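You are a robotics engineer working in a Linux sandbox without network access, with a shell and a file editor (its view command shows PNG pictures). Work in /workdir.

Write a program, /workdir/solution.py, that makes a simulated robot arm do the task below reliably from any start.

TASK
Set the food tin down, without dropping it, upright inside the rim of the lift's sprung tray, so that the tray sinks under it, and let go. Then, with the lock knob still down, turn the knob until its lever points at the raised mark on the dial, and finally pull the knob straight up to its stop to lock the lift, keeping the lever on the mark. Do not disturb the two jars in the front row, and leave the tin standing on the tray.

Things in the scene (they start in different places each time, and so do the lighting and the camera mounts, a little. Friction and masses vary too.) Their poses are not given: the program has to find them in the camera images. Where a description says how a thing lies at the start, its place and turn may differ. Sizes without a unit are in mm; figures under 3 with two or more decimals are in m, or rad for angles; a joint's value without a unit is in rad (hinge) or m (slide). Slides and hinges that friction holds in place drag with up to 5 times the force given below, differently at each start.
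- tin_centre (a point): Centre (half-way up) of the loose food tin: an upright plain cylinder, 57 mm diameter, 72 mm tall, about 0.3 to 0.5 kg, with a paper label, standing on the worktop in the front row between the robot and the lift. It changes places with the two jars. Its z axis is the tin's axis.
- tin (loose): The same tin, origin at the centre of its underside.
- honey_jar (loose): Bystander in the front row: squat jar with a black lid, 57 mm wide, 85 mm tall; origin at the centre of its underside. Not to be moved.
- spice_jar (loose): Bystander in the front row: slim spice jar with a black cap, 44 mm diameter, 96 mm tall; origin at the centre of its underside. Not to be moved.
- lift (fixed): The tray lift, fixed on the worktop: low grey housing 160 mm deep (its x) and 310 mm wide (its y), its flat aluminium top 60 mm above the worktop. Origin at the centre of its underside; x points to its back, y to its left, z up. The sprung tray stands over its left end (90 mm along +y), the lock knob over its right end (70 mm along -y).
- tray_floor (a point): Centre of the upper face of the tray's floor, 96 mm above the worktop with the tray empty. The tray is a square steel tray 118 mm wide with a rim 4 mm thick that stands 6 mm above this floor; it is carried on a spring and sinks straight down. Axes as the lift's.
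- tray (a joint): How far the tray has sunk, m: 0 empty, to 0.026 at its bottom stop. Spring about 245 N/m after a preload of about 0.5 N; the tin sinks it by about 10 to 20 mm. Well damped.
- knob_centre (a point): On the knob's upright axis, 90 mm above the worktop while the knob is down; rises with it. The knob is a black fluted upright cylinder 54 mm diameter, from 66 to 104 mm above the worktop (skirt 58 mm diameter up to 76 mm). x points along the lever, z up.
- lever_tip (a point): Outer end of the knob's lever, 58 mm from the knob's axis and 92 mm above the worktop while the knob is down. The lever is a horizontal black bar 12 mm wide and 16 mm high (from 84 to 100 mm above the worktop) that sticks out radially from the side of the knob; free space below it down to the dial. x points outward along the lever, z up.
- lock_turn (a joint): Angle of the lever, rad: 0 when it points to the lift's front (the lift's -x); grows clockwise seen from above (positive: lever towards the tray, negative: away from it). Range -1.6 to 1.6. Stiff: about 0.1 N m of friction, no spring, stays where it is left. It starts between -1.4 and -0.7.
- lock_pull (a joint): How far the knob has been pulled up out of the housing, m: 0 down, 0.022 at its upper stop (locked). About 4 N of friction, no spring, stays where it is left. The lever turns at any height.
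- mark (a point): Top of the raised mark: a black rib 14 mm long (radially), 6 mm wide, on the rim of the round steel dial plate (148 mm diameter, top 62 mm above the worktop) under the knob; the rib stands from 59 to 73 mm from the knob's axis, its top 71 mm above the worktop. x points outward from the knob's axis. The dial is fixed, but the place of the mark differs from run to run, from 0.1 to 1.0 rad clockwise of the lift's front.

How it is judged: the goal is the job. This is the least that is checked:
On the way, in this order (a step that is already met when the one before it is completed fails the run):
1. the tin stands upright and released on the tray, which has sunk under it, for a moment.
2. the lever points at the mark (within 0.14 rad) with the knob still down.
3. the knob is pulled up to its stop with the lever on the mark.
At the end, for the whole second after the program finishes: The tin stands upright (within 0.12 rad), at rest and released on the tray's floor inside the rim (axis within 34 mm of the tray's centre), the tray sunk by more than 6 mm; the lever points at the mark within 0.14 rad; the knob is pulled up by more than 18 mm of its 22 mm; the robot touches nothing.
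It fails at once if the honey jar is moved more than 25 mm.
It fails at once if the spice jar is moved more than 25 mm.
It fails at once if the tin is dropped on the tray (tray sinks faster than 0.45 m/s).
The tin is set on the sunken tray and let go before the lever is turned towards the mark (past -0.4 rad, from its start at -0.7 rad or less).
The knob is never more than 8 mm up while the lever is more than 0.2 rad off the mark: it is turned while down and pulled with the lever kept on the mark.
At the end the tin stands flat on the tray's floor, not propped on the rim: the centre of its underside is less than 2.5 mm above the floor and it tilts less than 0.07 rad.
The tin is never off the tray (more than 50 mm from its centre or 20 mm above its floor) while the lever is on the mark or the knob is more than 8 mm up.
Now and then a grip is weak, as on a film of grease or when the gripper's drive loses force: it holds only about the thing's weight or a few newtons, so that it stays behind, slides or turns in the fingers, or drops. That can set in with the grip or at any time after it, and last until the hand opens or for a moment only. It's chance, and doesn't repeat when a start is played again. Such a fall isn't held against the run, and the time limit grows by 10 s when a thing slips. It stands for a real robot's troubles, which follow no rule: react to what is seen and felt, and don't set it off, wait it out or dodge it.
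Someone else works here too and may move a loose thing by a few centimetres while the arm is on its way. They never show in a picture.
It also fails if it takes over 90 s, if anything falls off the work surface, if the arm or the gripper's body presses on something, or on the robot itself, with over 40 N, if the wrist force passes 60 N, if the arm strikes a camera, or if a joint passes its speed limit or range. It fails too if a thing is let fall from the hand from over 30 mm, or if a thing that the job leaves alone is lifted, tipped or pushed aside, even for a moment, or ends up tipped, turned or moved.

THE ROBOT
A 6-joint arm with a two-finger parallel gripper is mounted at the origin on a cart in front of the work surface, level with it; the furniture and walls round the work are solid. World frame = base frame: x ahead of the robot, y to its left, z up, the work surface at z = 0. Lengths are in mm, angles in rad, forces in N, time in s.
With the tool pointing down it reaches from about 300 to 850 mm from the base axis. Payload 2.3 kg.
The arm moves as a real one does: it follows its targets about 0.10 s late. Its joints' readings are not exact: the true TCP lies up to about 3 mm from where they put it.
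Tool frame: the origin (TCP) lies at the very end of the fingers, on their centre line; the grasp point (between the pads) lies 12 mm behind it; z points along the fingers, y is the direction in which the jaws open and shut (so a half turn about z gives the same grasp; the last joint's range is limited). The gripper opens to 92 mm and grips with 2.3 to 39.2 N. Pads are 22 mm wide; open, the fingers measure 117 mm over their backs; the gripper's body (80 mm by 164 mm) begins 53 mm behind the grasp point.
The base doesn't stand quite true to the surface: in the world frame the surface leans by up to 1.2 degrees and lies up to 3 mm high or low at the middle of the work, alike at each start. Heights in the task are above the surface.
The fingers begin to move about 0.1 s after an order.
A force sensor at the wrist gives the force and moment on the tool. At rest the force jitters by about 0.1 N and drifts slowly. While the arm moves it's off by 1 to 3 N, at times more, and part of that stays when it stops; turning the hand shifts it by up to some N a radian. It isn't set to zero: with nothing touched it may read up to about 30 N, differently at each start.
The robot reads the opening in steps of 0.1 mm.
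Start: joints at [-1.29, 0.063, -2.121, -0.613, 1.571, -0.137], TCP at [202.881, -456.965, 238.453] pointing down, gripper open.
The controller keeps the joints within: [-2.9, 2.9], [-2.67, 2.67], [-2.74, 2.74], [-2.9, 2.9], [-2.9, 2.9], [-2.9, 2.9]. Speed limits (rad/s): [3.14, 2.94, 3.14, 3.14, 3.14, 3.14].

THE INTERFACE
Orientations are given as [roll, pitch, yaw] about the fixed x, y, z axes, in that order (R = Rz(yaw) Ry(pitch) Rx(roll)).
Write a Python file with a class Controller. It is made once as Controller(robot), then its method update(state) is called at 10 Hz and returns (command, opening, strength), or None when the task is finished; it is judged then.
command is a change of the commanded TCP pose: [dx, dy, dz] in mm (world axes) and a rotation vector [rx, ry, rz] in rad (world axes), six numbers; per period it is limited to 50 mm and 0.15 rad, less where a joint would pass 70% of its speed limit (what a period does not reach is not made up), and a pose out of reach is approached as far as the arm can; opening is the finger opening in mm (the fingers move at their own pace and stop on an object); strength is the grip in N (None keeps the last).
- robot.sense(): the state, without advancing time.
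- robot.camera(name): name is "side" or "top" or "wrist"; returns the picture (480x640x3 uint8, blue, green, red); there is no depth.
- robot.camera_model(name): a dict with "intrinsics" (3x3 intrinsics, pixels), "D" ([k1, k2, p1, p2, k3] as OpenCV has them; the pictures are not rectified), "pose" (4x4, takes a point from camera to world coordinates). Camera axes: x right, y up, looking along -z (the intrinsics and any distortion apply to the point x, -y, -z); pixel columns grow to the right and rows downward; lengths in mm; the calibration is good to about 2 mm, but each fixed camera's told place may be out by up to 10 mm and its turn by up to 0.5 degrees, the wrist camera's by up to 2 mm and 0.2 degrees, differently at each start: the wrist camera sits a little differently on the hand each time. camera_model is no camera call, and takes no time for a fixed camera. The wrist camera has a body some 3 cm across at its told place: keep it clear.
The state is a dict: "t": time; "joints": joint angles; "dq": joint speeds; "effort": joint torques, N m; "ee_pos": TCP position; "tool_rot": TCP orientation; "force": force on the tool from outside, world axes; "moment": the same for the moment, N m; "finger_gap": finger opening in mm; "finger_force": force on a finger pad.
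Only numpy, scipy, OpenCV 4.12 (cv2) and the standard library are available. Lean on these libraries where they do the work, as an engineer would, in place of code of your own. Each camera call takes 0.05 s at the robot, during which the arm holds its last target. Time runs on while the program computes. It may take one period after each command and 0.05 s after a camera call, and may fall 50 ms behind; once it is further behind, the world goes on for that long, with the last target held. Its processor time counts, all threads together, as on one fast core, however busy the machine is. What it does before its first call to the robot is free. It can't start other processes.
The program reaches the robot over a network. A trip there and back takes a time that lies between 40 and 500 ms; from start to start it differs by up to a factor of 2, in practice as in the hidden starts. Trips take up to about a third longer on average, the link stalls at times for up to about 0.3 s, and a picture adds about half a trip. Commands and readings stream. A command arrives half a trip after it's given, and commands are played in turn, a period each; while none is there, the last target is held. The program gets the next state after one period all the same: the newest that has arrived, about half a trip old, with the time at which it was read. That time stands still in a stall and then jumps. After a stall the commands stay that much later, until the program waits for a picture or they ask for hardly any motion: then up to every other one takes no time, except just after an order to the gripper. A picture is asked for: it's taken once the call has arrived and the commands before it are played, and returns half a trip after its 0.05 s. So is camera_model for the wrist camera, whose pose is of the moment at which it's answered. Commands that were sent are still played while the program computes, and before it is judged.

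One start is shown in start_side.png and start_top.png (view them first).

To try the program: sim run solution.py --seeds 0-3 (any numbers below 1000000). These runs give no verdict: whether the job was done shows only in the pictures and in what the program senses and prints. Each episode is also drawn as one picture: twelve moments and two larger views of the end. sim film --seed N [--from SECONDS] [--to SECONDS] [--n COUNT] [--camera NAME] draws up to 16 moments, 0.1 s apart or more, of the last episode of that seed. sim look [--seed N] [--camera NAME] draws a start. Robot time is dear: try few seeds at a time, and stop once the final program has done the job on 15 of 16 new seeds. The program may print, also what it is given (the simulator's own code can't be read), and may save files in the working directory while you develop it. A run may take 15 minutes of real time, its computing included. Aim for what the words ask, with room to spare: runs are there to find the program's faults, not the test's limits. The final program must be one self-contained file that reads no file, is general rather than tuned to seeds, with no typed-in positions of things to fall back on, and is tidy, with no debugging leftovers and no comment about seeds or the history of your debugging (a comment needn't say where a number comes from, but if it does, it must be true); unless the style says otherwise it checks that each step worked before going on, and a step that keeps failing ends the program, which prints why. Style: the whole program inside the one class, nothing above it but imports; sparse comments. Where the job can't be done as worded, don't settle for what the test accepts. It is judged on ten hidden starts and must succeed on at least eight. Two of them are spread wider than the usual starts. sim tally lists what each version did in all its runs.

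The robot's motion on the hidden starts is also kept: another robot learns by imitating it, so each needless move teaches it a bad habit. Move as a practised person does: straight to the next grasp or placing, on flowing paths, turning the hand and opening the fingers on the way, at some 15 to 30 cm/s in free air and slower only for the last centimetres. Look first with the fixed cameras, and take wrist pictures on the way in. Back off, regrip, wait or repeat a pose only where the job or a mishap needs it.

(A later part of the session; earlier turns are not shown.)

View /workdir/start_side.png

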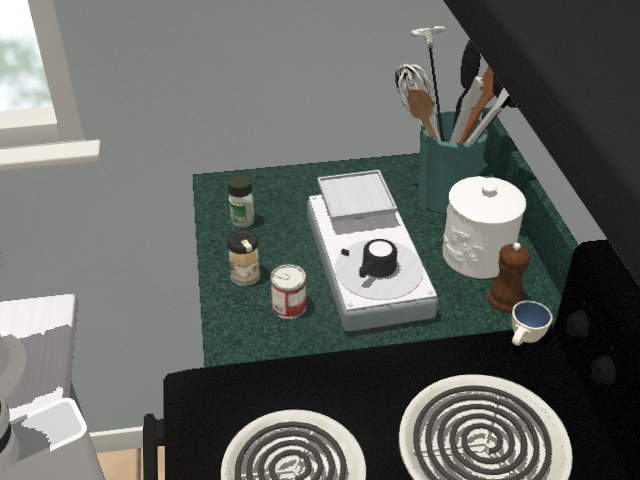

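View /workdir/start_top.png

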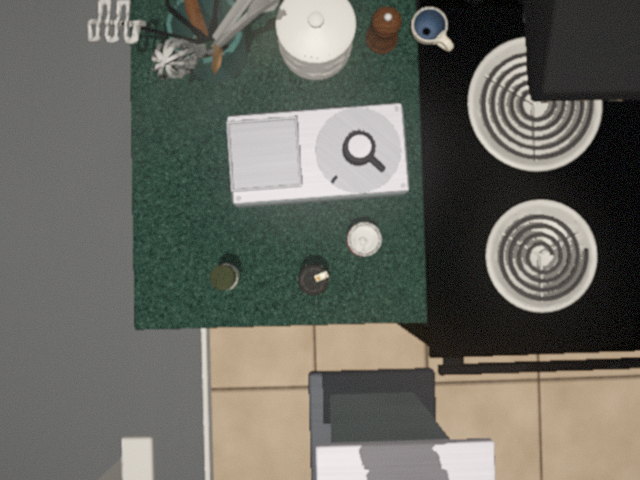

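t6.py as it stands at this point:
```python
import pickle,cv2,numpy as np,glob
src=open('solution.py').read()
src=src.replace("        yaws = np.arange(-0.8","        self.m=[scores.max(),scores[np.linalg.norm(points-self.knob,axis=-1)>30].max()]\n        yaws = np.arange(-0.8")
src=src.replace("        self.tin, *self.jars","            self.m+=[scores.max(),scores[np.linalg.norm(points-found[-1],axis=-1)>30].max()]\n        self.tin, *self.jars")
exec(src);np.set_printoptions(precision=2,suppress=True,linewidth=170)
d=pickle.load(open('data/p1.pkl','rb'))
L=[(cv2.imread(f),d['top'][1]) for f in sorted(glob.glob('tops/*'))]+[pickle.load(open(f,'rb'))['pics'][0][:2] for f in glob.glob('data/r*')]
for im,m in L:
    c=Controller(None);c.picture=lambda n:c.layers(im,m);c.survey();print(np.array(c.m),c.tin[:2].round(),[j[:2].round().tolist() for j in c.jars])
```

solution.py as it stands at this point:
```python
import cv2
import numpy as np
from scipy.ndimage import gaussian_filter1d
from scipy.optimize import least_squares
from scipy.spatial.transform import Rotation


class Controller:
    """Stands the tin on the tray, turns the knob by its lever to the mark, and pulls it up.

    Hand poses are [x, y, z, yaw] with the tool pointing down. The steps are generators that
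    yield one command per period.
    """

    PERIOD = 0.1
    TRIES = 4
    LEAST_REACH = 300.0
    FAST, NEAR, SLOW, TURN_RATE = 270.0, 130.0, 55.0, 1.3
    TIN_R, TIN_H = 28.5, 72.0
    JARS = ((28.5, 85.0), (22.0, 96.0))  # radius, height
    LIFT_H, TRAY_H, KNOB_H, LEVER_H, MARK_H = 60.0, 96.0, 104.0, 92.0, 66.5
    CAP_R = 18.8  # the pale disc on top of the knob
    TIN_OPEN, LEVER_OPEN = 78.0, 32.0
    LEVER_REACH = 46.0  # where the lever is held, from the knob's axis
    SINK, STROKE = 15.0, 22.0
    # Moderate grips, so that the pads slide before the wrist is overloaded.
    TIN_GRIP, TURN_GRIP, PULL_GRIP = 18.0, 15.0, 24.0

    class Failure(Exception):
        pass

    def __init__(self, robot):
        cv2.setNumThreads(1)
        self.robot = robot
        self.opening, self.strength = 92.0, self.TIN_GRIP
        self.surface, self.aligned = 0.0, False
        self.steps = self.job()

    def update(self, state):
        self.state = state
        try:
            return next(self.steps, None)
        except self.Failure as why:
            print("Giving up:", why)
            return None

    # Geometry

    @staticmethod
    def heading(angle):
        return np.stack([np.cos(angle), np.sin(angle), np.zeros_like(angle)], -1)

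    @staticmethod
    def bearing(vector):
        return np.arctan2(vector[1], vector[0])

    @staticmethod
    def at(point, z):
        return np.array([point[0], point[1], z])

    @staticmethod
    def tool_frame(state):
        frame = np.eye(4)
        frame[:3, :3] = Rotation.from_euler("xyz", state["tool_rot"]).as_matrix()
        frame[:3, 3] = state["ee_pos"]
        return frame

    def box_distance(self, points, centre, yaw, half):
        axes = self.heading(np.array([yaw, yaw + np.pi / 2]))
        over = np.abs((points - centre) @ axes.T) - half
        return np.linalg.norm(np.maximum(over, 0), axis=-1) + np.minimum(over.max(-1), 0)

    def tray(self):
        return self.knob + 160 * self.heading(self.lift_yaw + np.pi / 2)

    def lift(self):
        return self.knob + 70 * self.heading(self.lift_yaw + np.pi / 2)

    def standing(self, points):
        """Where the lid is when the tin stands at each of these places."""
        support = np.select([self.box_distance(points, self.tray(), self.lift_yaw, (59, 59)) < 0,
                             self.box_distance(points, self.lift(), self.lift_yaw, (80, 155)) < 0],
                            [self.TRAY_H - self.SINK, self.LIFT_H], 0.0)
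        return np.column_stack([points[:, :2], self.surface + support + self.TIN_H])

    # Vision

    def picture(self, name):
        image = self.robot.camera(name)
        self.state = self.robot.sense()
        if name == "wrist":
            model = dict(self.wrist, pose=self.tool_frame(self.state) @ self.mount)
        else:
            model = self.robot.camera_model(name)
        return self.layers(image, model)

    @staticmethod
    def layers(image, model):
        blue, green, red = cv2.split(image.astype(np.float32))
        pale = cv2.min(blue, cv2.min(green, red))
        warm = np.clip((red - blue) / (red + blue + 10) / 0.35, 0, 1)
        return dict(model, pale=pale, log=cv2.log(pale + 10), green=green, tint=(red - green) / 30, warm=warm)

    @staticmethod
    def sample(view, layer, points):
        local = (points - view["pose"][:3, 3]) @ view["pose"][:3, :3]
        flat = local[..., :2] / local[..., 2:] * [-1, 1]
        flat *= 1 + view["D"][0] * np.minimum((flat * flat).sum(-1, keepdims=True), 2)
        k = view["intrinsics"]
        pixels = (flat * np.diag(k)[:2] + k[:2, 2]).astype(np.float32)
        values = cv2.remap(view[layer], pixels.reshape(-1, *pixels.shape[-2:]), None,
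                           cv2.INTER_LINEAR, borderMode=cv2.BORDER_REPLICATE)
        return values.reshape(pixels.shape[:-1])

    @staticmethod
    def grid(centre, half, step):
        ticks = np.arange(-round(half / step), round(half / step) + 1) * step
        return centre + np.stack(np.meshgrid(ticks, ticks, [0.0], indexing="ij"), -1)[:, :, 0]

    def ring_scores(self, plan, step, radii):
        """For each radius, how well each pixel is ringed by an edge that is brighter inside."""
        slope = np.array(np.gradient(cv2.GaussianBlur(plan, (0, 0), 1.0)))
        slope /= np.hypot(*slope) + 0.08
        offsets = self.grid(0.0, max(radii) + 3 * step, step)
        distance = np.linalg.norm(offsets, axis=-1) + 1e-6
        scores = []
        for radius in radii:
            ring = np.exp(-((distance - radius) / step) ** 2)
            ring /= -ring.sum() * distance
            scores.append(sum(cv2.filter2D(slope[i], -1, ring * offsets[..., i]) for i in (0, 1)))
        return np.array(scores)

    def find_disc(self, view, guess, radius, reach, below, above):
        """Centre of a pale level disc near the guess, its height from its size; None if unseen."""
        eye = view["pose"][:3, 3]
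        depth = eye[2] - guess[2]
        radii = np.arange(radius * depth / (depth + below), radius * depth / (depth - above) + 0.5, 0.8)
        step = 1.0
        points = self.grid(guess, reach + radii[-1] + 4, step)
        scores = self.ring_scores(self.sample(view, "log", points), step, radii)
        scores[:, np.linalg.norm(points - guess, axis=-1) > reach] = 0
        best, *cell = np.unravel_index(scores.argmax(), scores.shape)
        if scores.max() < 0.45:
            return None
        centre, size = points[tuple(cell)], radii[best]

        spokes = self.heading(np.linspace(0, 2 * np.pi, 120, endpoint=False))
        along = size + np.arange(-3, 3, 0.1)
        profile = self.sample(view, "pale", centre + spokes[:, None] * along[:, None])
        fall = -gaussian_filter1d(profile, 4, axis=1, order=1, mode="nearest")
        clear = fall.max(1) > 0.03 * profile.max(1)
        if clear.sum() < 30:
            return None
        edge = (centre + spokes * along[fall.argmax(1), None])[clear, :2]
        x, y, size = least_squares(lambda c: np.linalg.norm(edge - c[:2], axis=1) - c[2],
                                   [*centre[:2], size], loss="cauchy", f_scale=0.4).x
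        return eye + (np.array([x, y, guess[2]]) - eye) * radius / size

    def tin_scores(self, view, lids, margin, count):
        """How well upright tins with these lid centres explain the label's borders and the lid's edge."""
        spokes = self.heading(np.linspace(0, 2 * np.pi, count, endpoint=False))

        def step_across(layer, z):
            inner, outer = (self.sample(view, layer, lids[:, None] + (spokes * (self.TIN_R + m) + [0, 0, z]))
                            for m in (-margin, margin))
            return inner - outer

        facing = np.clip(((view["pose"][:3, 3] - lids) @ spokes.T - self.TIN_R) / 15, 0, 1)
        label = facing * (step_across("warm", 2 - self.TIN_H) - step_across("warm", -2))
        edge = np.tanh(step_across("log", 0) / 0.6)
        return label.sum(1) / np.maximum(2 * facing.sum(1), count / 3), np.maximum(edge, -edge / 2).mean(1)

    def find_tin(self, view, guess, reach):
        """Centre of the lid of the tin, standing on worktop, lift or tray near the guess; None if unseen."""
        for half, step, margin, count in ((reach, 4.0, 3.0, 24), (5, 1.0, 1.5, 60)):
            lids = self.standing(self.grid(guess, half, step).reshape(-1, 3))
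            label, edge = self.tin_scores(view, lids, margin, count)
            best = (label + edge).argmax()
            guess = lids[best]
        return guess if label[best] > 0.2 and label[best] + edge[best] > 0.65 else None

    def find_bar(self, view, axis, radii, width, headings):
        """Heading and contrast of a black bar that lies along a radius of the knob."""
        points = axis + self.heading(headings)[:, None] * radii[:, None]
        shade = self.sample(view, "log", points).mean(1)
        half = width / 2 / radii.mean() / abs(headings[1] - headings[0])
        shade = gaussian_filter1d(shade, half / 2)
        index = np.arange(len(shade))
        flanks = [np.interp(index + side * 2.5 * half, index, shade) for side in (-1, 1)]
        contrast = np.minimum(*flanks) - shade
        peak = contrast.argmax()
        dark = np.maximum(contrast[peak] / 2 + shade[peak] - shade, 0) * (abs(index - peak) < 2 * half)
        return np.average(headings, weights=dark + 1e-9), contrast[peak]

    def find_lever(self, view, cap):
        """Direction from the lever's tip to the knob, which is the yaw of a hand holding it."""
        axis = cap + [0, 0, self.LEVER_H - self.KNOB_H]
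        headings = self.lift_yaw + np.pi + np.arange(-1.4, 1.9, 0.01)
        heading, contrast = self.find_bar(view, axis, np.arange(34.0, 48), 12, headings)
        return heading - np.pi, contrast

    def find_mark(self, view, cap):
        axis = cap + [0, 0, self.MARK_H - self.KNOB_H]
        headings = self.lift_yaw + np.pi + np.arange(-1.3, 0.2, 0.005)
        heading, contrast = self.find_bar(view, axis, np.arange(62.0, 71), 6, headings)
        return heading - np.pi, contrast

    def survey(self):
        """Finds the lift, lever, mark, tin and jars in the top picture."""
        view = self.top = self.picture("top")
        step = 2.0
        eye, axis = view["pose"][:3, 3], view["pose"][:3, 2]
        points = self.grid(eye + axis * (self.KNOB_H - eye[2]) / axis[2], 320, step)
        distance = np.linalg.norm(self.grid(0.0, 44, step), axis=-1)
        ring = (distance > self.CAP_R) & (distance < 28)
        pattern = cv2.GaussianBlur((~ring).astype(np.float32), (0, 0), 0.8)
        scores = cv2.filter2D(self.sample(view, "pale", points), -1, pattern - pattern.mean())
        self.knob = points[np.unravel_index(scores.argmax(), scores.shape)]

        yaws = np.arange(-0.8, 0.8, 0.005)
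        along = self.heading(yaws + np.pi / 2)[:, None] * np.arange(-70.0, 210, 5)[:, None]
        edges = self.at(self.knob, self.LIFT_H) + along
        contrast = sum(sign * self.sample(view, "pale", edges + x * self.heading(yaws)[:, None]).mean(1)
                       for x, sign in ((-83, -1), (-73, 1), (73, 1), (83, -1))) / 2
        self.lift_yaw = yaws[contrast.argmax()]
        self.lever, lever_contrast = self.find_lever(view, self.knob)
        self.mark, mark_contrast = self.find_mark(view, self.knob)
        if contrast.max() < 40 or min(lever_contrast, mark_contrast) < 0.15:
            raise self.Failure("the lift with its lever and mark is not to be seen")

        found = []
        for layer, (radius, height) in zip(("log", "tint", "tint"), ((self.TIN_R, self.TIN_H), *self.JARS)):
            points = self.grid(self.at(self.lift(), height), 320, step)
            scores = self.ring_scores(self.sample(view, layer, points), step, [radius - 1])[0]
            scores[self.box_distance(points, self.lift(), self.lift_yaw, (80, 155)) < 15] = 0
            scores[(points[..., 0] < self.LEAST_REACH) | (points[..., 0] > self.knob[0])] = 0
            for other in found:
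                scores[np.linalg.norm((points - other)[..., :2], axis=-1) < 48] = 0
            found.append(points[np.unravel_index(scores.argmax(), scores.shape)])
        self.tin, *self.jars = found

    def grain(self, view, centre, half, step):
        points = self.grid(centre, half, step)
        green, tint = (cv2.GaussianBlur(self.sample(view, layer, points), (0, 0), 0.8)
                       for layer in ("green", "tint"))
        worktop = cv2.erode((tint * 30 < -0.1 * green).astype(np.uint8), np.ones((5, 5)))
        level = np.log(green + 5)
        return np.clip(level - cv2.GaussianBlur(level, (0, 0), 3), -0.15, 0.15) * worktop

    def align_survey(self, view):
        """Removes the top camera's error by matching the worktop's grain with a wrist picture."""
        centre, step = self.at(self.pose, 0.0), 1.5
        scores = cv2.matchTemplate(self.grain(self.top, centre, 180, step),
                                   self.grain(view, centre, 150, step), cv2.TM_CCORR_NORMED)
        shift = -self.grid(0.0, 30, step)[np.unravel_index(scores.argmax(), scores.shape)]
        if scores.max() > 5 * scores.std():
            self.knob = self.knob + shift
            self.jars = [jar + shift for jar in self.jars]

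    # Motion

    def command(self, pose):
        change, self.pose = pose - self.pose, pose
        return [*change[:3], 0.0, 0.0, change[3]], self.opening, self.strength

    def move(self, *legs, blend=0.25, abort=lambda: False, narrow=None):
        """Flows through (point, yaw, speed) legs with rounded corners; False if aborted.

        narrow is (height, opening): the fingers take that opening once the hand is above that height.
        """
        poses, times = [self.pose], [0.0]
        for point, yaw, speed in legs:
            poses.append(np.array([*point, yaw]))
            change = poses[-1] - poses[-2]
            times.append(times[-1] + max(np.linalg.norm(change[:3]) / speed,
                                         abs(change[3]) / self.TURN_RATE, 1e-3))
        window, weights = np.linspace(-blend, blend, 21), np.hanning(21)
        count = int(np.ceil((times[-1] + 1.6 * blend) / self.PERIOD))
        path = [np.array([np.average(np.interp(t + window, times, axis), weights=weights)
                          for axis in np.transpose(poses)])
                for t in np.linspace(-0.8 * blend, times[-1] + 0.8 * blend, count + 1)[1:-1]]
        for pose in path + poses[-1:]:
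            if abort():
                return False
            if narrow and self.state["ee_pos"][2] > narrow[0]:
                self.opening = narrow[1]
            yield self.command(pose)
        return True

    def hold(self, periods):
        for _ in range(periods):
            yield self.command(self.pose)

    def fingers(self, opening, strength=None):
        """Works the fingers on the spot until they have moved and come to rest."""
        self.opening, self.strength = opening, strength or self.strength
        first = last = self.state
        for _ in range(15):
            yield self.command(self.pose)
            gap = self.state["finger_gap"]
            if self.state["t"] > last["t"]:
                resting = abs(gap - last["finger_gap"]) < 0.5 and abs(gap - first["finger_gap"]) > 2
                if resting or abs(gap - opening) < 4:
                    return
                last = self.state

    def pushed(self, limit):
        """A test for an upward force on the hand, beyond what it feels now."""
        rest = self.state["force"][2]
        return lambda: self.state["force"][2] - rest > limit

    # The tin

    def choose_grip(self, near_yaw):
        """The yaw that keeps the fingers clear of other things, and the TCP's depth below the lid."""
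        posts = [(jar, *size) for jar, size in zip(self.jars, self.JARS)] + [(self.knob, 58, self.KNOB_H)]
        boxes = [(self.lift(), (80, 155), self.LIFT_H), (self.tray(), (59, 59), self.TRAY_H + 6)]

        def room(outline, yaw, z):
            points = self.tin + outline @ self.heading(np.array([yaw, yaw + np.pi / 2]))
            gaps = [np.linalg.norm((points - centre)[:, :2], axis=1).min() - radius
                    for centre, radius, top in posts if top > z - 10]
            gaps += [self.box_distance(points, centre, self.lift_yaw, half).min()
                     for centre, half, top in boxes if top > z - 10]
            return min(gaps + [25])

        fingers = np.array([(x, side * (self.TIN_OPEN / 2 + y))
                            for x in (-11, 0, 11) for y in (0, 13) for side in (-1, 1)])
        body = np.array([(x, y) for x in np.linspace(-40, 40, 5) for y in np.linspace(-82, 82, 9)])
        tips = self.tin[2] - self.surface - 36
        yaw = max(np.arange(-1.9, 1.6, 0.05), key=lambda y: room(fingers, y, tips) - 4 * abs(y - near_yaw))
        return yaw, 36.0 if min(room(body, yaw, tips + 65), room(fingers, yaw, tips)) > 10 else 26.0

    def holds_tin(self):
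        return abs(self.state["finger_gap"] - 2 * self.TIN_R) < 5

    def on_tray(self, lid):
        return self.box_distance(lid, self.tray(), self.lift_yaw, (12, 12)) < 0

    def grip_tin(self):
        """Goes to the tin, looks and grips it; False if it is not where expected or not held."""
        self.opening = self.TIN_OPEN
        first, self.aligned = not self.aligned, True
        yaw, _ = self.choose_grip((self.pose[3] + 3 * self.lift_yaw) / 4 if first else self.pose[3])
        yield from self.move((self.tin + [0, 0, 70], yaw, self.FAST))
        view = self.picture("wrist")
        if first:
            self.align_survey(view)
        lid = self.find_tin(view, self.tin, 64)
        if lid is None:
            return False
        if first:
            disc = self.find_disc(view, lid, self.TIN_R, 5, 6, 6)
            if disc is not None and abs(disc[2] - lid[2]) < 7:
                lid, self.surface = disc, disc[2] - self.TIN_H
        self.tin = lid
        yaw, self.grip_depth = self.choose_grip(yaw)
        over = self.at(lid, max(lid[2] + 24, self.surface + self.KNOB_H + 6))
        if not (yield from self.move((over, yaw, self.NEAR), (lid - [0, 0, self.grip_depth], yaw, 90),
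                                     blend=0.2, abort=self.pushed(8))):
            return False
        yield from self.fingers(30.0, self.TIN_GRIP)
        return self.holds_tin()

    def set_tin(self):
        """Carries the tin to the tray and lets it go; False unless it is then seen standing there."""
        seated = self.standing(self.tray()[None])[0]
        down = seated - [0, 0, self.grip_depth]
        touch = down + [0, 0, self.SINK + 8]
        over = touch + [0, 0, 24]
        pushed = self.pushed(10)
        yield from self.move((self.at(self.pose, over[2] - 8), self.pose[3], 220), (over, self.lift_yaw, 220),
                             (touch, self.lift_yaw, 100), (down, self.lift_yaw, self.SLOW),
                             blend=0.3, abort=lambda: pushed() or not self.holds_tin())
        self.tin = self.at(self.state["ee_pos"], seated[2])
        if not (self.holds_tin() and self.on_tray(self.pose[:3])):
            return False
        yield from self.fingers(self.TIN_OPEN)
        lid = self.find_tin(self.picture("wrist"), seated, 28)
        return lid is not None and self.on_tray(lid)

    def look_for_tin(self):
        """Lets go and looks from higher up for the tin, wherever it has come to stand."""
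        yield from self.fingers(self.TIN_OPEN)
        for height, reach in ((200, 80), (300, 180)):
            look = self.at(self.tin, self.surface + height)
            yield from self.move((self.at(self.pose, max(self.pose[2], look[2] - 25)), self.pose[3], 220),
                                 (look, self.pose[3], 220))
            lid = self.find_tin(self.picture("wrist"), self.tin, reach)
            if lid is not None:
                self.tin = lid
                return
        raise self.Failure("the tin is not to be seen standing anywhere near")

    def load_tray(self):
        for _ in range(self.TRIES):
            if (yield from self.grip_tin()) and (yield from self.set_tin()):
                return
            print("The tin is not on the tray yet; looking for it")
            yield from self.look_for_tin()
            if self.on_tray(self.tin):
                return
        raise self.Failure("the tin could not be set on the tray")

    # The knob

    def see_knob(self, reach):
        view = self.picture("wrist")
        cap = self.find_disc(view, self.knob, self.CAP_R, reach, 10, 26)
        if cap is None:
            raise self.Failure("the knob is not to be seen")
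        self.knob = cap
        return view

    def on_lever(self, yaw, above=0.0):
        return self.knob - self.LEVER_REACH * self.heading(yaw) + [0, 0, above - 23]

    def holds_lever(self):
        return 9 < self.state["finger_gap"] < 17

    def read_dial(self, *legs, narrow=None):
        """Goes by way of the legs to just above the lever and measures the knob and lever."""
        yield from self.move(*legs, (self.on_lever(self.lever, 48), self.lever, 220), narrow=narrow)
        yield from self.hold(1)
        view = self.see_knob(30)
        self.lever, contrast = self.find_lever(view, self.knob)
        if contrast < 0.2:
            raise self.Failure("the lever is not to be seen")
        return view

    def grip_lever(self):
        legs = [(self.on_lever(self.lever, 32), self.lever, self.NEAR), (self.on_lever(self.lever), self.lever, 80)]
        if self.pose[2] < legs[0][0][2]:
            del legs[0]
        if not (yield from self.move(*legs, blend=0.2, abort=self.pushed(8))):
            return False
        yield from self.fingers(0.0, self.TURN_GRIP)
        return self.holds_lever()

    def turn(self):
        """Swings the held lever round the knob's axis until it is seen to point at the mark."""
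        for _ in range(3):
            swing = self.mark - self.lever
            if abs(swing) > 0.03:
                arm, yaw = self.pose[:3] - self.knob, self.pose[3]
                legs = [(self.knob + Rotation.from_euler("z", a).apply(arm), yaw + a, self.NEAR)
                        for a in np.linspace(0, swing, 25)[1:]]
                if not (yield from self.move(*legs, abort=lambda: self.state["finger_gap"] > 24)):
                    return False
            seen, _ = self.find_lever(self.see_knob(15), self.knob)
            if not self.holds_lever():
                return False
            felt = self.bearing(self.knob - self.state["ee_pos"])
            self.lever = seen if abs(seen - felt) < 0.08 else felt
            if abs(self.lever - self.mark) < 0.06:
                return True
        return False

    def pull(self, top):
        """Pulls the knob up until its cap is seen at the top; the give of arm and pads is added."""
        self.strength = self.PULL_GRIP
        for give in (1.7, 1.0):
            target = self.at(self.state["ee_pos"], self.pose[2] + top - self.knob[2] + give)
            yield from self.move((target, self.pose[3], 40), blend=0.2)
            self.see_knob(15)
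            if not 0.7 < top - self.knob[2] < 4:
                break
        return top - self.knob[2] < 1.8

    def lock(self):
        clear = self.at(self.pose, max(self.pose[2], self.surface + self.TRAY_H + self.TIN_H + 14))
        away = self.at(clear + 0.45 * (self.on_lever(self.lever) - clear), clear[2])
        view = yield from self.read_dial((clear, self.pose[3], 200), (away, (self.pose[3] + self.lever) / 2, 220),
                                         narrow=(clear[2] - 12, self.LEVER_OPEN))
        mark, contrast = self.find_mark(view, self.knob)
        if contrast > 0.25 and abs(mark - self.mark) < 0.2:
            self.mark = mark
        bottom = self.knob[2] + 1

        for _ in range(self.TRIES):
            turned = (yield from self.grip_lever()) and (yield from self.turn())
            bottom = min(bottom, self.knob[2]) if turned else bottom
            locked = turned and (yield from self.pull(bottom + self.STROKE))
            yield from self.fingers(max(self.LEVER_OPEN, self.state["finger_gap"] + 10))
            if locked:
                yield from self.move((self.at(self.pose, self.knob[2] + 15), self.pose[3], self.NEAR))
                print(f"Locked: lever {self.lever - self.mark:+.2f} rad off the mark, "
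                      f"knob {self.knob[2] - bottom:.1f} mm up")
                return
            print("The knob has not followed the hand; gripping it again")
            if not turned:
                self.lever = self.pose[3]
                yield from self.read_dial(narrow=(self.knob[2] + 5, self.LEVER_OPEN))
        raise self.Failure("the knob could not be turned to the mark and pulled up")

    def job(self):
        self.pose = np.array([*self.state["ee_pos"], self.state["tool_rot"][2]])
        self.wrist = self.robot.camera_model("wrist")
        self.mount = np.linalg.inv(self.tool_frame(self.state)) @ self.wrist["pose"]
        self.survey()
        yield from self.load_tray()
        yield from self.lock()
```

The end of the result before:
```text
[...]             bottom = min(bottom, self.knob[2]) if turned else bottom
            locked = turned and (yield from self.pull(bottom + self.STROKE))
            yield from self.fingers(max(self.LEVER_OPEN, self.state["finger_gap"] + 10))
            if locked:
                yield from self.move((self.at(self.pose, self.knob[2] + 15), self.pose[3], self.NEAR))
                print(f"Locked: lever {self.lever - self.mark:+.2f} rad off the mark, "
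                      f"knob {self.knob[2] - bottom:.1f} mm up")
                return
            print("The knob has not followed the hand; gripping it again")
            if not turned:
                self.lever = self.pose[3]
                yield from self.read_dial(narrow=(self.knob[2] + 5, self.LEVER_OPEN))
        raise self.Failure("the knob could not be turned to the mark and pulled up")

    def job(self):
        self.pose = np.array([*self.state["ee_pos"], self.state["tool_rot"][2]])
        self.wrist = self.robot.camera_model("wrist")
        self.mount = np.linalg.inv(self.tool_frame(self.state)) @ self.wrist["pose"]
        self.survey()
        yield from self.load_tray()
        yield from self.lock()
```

```bash
cd /workdir; python3 - <<'E'
s=open('solution.py').read()
def rep(a,b):
    global s
    assert a in s,a
    s=s.replace(a,b)
i=s.index("        found = []\n");j=s.index("    def grain(")
s=s[:i]+'''        self.tin = self.find_in_row("log", self.TIN_R, self.TIN_H, [])
        self.jars = []
        for size in self.JARS:
            self.jars.append(self.find_in_row("tint", *size, [self.tin, *self.jars]))

    def find_in_row(self, layer, radius, height, others):
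        """The round lid in front of the lift that stands out best from the worktop in this layer."""
        step = 2.0
        points = self.grid(self.at(self.lift(), height), 320, step)
        plan = self.sample(self.top, layer, points)
        worktop = self.is_worktop(self.top, points)
        inside = cv2.blur(plan, (round(1.4 * radius / step),) * 2) - np.median(plan[worktop])
        scores = self.ring_scores(plan, step, [radius - 1])[0] * np.clip(inside / 1.2, 0, 1)
        scores *= np.clip(cv2.blur(worktop.astype(np.float32), (45, 45)) / 0.25, 0, 1)
        scores[self.box_distance(points, self.lift(), self.lift_yaw, (80, 155)) < 15] = 0
        scores[(points[..., 0] < self.LEAST_REACH) | (points[..., 0] > self.knob[0])] = 0
        for other in others:
            scores[np.linalg.norm((points - other)[..., :2], axis=-1) < 48] = 0
        return points[np.unravel_index(scores.argmax(), scores.shape)]

    def is_worktop(self, view, points):
        green, tint = (cv2.GaussianBlur(self.sample(view, layer, points), (0, 0), 0.8)
                       for layer in ("green", "tint"))
        return tint * self.TINT_UNIT < -0.1 * green - 1

'''+s[j:]
rep('''        green, tint = (cv2.GaussianBlur(self.sample(view, layer, points), (0, 0), 0.8)
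                       for layer in ("green", "tint"))
        worktop = cv2.erode((tint * 30 < -0.1 * green).astype(np.uint8), np.ones((5, 5)))
        level = np.log(green + 5)
''','''        worktop = cv2.erode(self.is_worktop(view, points).astype(np.uint8), np.ones((5, 5)))
        level = np.log(cv2.GaussianBlur(self.sample(view, "green", points), (0, 0), 0.8) + 5)
''')
rep("tint * self.TINT_UNIT < -0.1 * green - 1","tint < -(green + 10) / 300")
rep("""        if name == "wrist":
            model""","""        if name == "wrist" and np.linalg.norm(self.state["ee_pos"] - self.pose[:3]) < 6:
            model""")
rep("""        view = self.picture("wrist")
        cap = self.find_disc(view, self.knob, self.CAP_R, reach, 10, 26)
        if cap is None:
            raise self.Failure("the knob is not to be seen")
        self.knob = cap
        return view
""","""        for within in (reach, 2 * reach):
            view = self.picture("wrist")
            cap = self.find_disc(view, self.knob, self.CAP_R, within, 10, 26)
            if cap is not None:
                self.knob = cap
                return view
        raise self.Failure("the knob is not to be seen")
""")
rep('''"""Finds the lift, lever''','''"""Finds the lift, lever''')
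rep("self.mark, mark_contrast = self.find_mark(view, self.knob)","self.mark, mark_contrast = self.find_mark(view, self.knob)")
open('solution.py','w').write(s)
s=open('t6.py').read()
s=s.replace('''src=src.replace("        self.tin, *self.jars","            self.m+=[scores.max(),scores[np.linalg.norm(points-found[-1],axis=-1)>30].max()]\\n        self.tin, *self.jars")''',
'''src=src.replace("        return points[np.unr","        self.m+=[scores.max(),scores[np.linalg.norm(points-points[np.unravel_index(scores.argmax(), scores.shape)],axis=-1)>30].max()]\\n        return points[np.unr")''')
s+='''
for f in glob.glob('data/r*'):
    d=pickle.load(open(f,'rb'));c=Controller(None);c.picture=lambda n:c.layers(*d['pics'][0][:2]);c.survey();k=c.knob;c.pose=d['pics'][1][2]['ee_pos'];c.align_survey(c.layers(*d['pics'][1][:2]));print(c.knob-k,end=' ')
'''
open('t6.py','w').write(s)
E
python3 t6.py
```

```text
[26401.05 16708.19     0.74     0.15     0.43     0.25     0.31     0.24] [498. 235.] [[436.0, 299.0], [340.0, 331.0]]
[29089.42 15332.35     0.72     0.21     0.5      0.26     0.33     0.29] [379. 307.] [[381.0, -1.0], [315.0, 317.0]]
[30554.17 15433.42     0.78     0.18     0.49     0.27     0.33     0.29] [512. 215.] [[420.0, 87.0], [344.0, 325.0]]
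[22413.71 11497.16     0.72     0.16     0.37     0.25     0.3      0.23] [426. 114.] [[418.0, 298.0], [350.0, 300.0]]
[27574.12 15040.65     0.74     0.19     0.56     0.26     0.34     0.31] [435. 171.] [[431.0, 305.0], [315.0, 311.0]]
[21672.82 12433.89     0.69     0.13     0.4      0.24     0.31     0.24] [422. 142.] [[452.0, 258.0], [336.0, 304.0]]
[29778.11 15384.87     0.78     0.21     0.41     0.27     0.32     0.31] [454. 155.] [[412.0, -15.0], [344.0, 307.0]]
[21917.58 13713.8      0.7      0.15     0.4      0.22     0.26     0.21] [404. 203.] [[442.0, 89.0], [344.0, 319.0]]
[28279.18 11265.38     0.76     0.2      0.54     0.27     0.33     0.31] [386. 105.] [[398.0, 287.0], [336.0, 299.0]]
[29108.67 13610.29     0.73     0.18     0.42     0.26     0.32     0.24] [466. 207.] [[396.0, 125.0], [334.0, 313.0]]
[27269.25 14012.47     0.4      0.23     0.51     0.29     0.33     0.31] [426.  -1.] [[416.0, 297.0], [336.0, 329.0]]
[20527.03 10326.37     0.78     0.17     0.38     0.26     0.31     0.26] [395.  -1.] [[385.0, 151.0], [327.0, 329.0]]
[30069.39 12458.36     0.78     0.19     0.54     0.28     0.32     0.26] [375. 119.] [[397.0, 245.0], [323.0, 315.0]]
[28489.11 19078.47     0.75     0.2      0.54     0.29     0.33     0.26] [421. 231.] [[465.0, 151.0], [351.0, 341.0]]
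[28812.78 12249.31     0.74     0.18     0.57     0.3      0.32     0.31] [414. -18.] [[434.0, 98.0], [348.0, 306.0]]
[21227.01 13052.73     0.74     0.18     0.36     0.24     0.32     0.23] [442. 147.] [[414.0, 293.0], [348.0, 335.0]]
[24198.43 13896.2      0.75     0.17     0.44     0.27     0.32     0.25] [439. 241.] [[401.0, 79.0], [331.0, 313.0]]
[29795.14 13569.53     0.78     0.21     0.53     0.27     0.34     0.32] [460. 183.] [[442.0, 43.0], [418.0, 119.0]]
[28266.69 14792.46     0.74     0.17     0.48     0.21     0.24     0.15] [526. 352.] [[410.0, 124.0], [416.0, 42.0]]
[30944.25 15203.58     0.76     0.2      0.54     0.29     0.33     0.29] [412. 133.] [[416.0, 279.0], [322.0, 313.0]]
[26635.29 11969.76     0.77     0.2      0.42     0.3      0.31     0.25] [417. -11.] [[433.0, 287.0], [353.0, 313.0]]
[25353.15 11647.64     0.78     0.23     0.29     0.29     0.3      0.25] [391. 191.] [[419.0, -5.0], [341.0, 329.0]]
[30553.74 13314.43     0.76     0.2      0.6      0.28     0.34     0.33] [426. 247.] [[440.0, 401.0], [430.0, 33.0]]
[27506.47 12496.47     0.77     0.2      0.55     0.27     0.33     0.32] [458. 267.] [[386.0, 107.0], [316.0, 295.0]]
[22911.28 13418.55     0.68     0.14     0.32     0.22     0.28     0.23] [394. 197.] [[410.0, 321.0], [346.0, 313.0]]
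[21763.03 11881.08     0.68     0.15     0.33     0.25     0.29     0.21] [449. 191.] [[407.0, 7.0], [333.0, 325.0]]
[25358.55 11509.94     0.73     0.17     0.44     0.28     0.31     0.28] [412. 359.] [[406.0, 19.0], [320.0, 303.0]]
[28412.95 18505.19     0.77     0.2      0.46     0.29     0.33     0.33] [468. 148.] [[400.0, -6.0], [396.0, 230.0]]
[24970.12 11921.03     0.73     0.16     0.36     0.26     0.31     0.24] [418. 126.] [[402.0, -18.0], [322.0, 304.0]]
[31122.39 15621.03     0.77     0.21     0.53     0.3      0.32     0.3 ] [490.  89.] [[408.0, 271.0], [348.0, 297.0]]
[23760.46 14098.7      0.51     0.17     0.31     0.27     0.31     0.25] [498. 373.] [[402.0, -31.0], [332.0, 299.0]]
[23559.35 10837.78     0.73     0.18     0.46     0.28     0.32     0.26] [387.  -9.] [[395.0, 259.0], [319.0, 319.0]]
[22571.   10428.85     0.73     0.17     0.37     0.25     0.31     0.22] [382.  48.] [[382.0, 236.0], [322.0, 322.0]]
[26789.96 16246.26     0.76     0.21     0.54     0.28     0.31     0.25] [477. 203.] [[421.0, 325.0], [343.0, 319.0]]
[26822.89 12342.44     0.75     0.21     0.53     0.28     0.32     0.32] [424. -10.] [[400.0, 262.0], [336.0, 304.0]]
[25808.08 14137.48     0.71     0.22     0.53     0.29     0.33     0.31] [390.  -3.] [[410.0, 275.0], [322.0, 319.0]]
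[22184.74 11485.38     0.71     0.16     0.37     0.25     0.3      0.24] [442. 126.] [[434.0, 310.0], [364.0, 314.0]]
[26733.95 14124.82     0.38     0.23     0.51     0.29     0.32     0.3 ] [441. -30.] [[431.0, 276.0], [351.0, 308.0]]
[29158.34 15134.       0.72     0.22     0.51     0.25     0.33     0.3 ] [408. 304.] [[418.0, -4.0], [344.0, 310.0]]
[22184.74 11485.38     0.71     0.16     0.37     0.25     0.3      0.24] [442. 126.] [[434.0, 310.0], [364.0, 314.0]]
[26872.03 14999.23     0.74     0.19     0.56     0.27     0.34     0.31] [472. 179.] [[468.0, 313.0], [352.0, 317.0]]
[25572.7  16367.49     0.71     0.15     0.43     0.26     0.31     0.25] [515. 218.] [[453.0, 284.0], [355.0, 320.0]]
[29350.11 15085.87     0.75     0.22     0.41     0.29     0.32     0.28] [463. 150.] [[423.0, -22.0], [349.0, 306.0]]
[21830.22 13727.1      0.7      0.15     0.4      0.22     0.26     0.21] [406. 213.] [[444.0, 97.0], [346.0, 325.0]]
[21562.54 12448.88     0.69     0.13     0.4      0.26     0.3      0.24] [444. 148.] [[472.0, 264.0], [354.0, 310.0]]
[28583.3  13640.49     0.71     0.18     0.42     0.25     0.3      0.25] [496. 212.] [[426.0, 126.0], [362.0, 318.0]]
[27002.08 15660.84     0.73     0.19     0.55     0.3      0.34     0.33] [442.  51.] [[444.0, 295.0], [450.0, 143.0]]
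[28612.42 11047.73     0.75     0.2      0.53     0.28     0.32     0.29] [411. 117.] [[421.0, 303.0], [359.0, 315.0]]
[29699.45 15265.69     0.75     0.13     0.5      0.23     0.28     0.16] [532. 214.] [[444.0, 78.0], [534.0, 114.0]]
[-7.5 -7.5  0. ] [ 3. 12.  0.] [10.5 -1.5  0. ] [-7.5 -7.5  0. ] [ 1.5 -9.   0. ] [ 0.  -4.5  0. ] [4.5 7.5 0. ] [12. -6.  0.] [ 1.5 -4.5  0. ] [ -7.5 -10.5   0. ] [  7.5 -10.5   0. ] [-4.5 -7.5  0. ] [-1.5 -9.   0. ]
```

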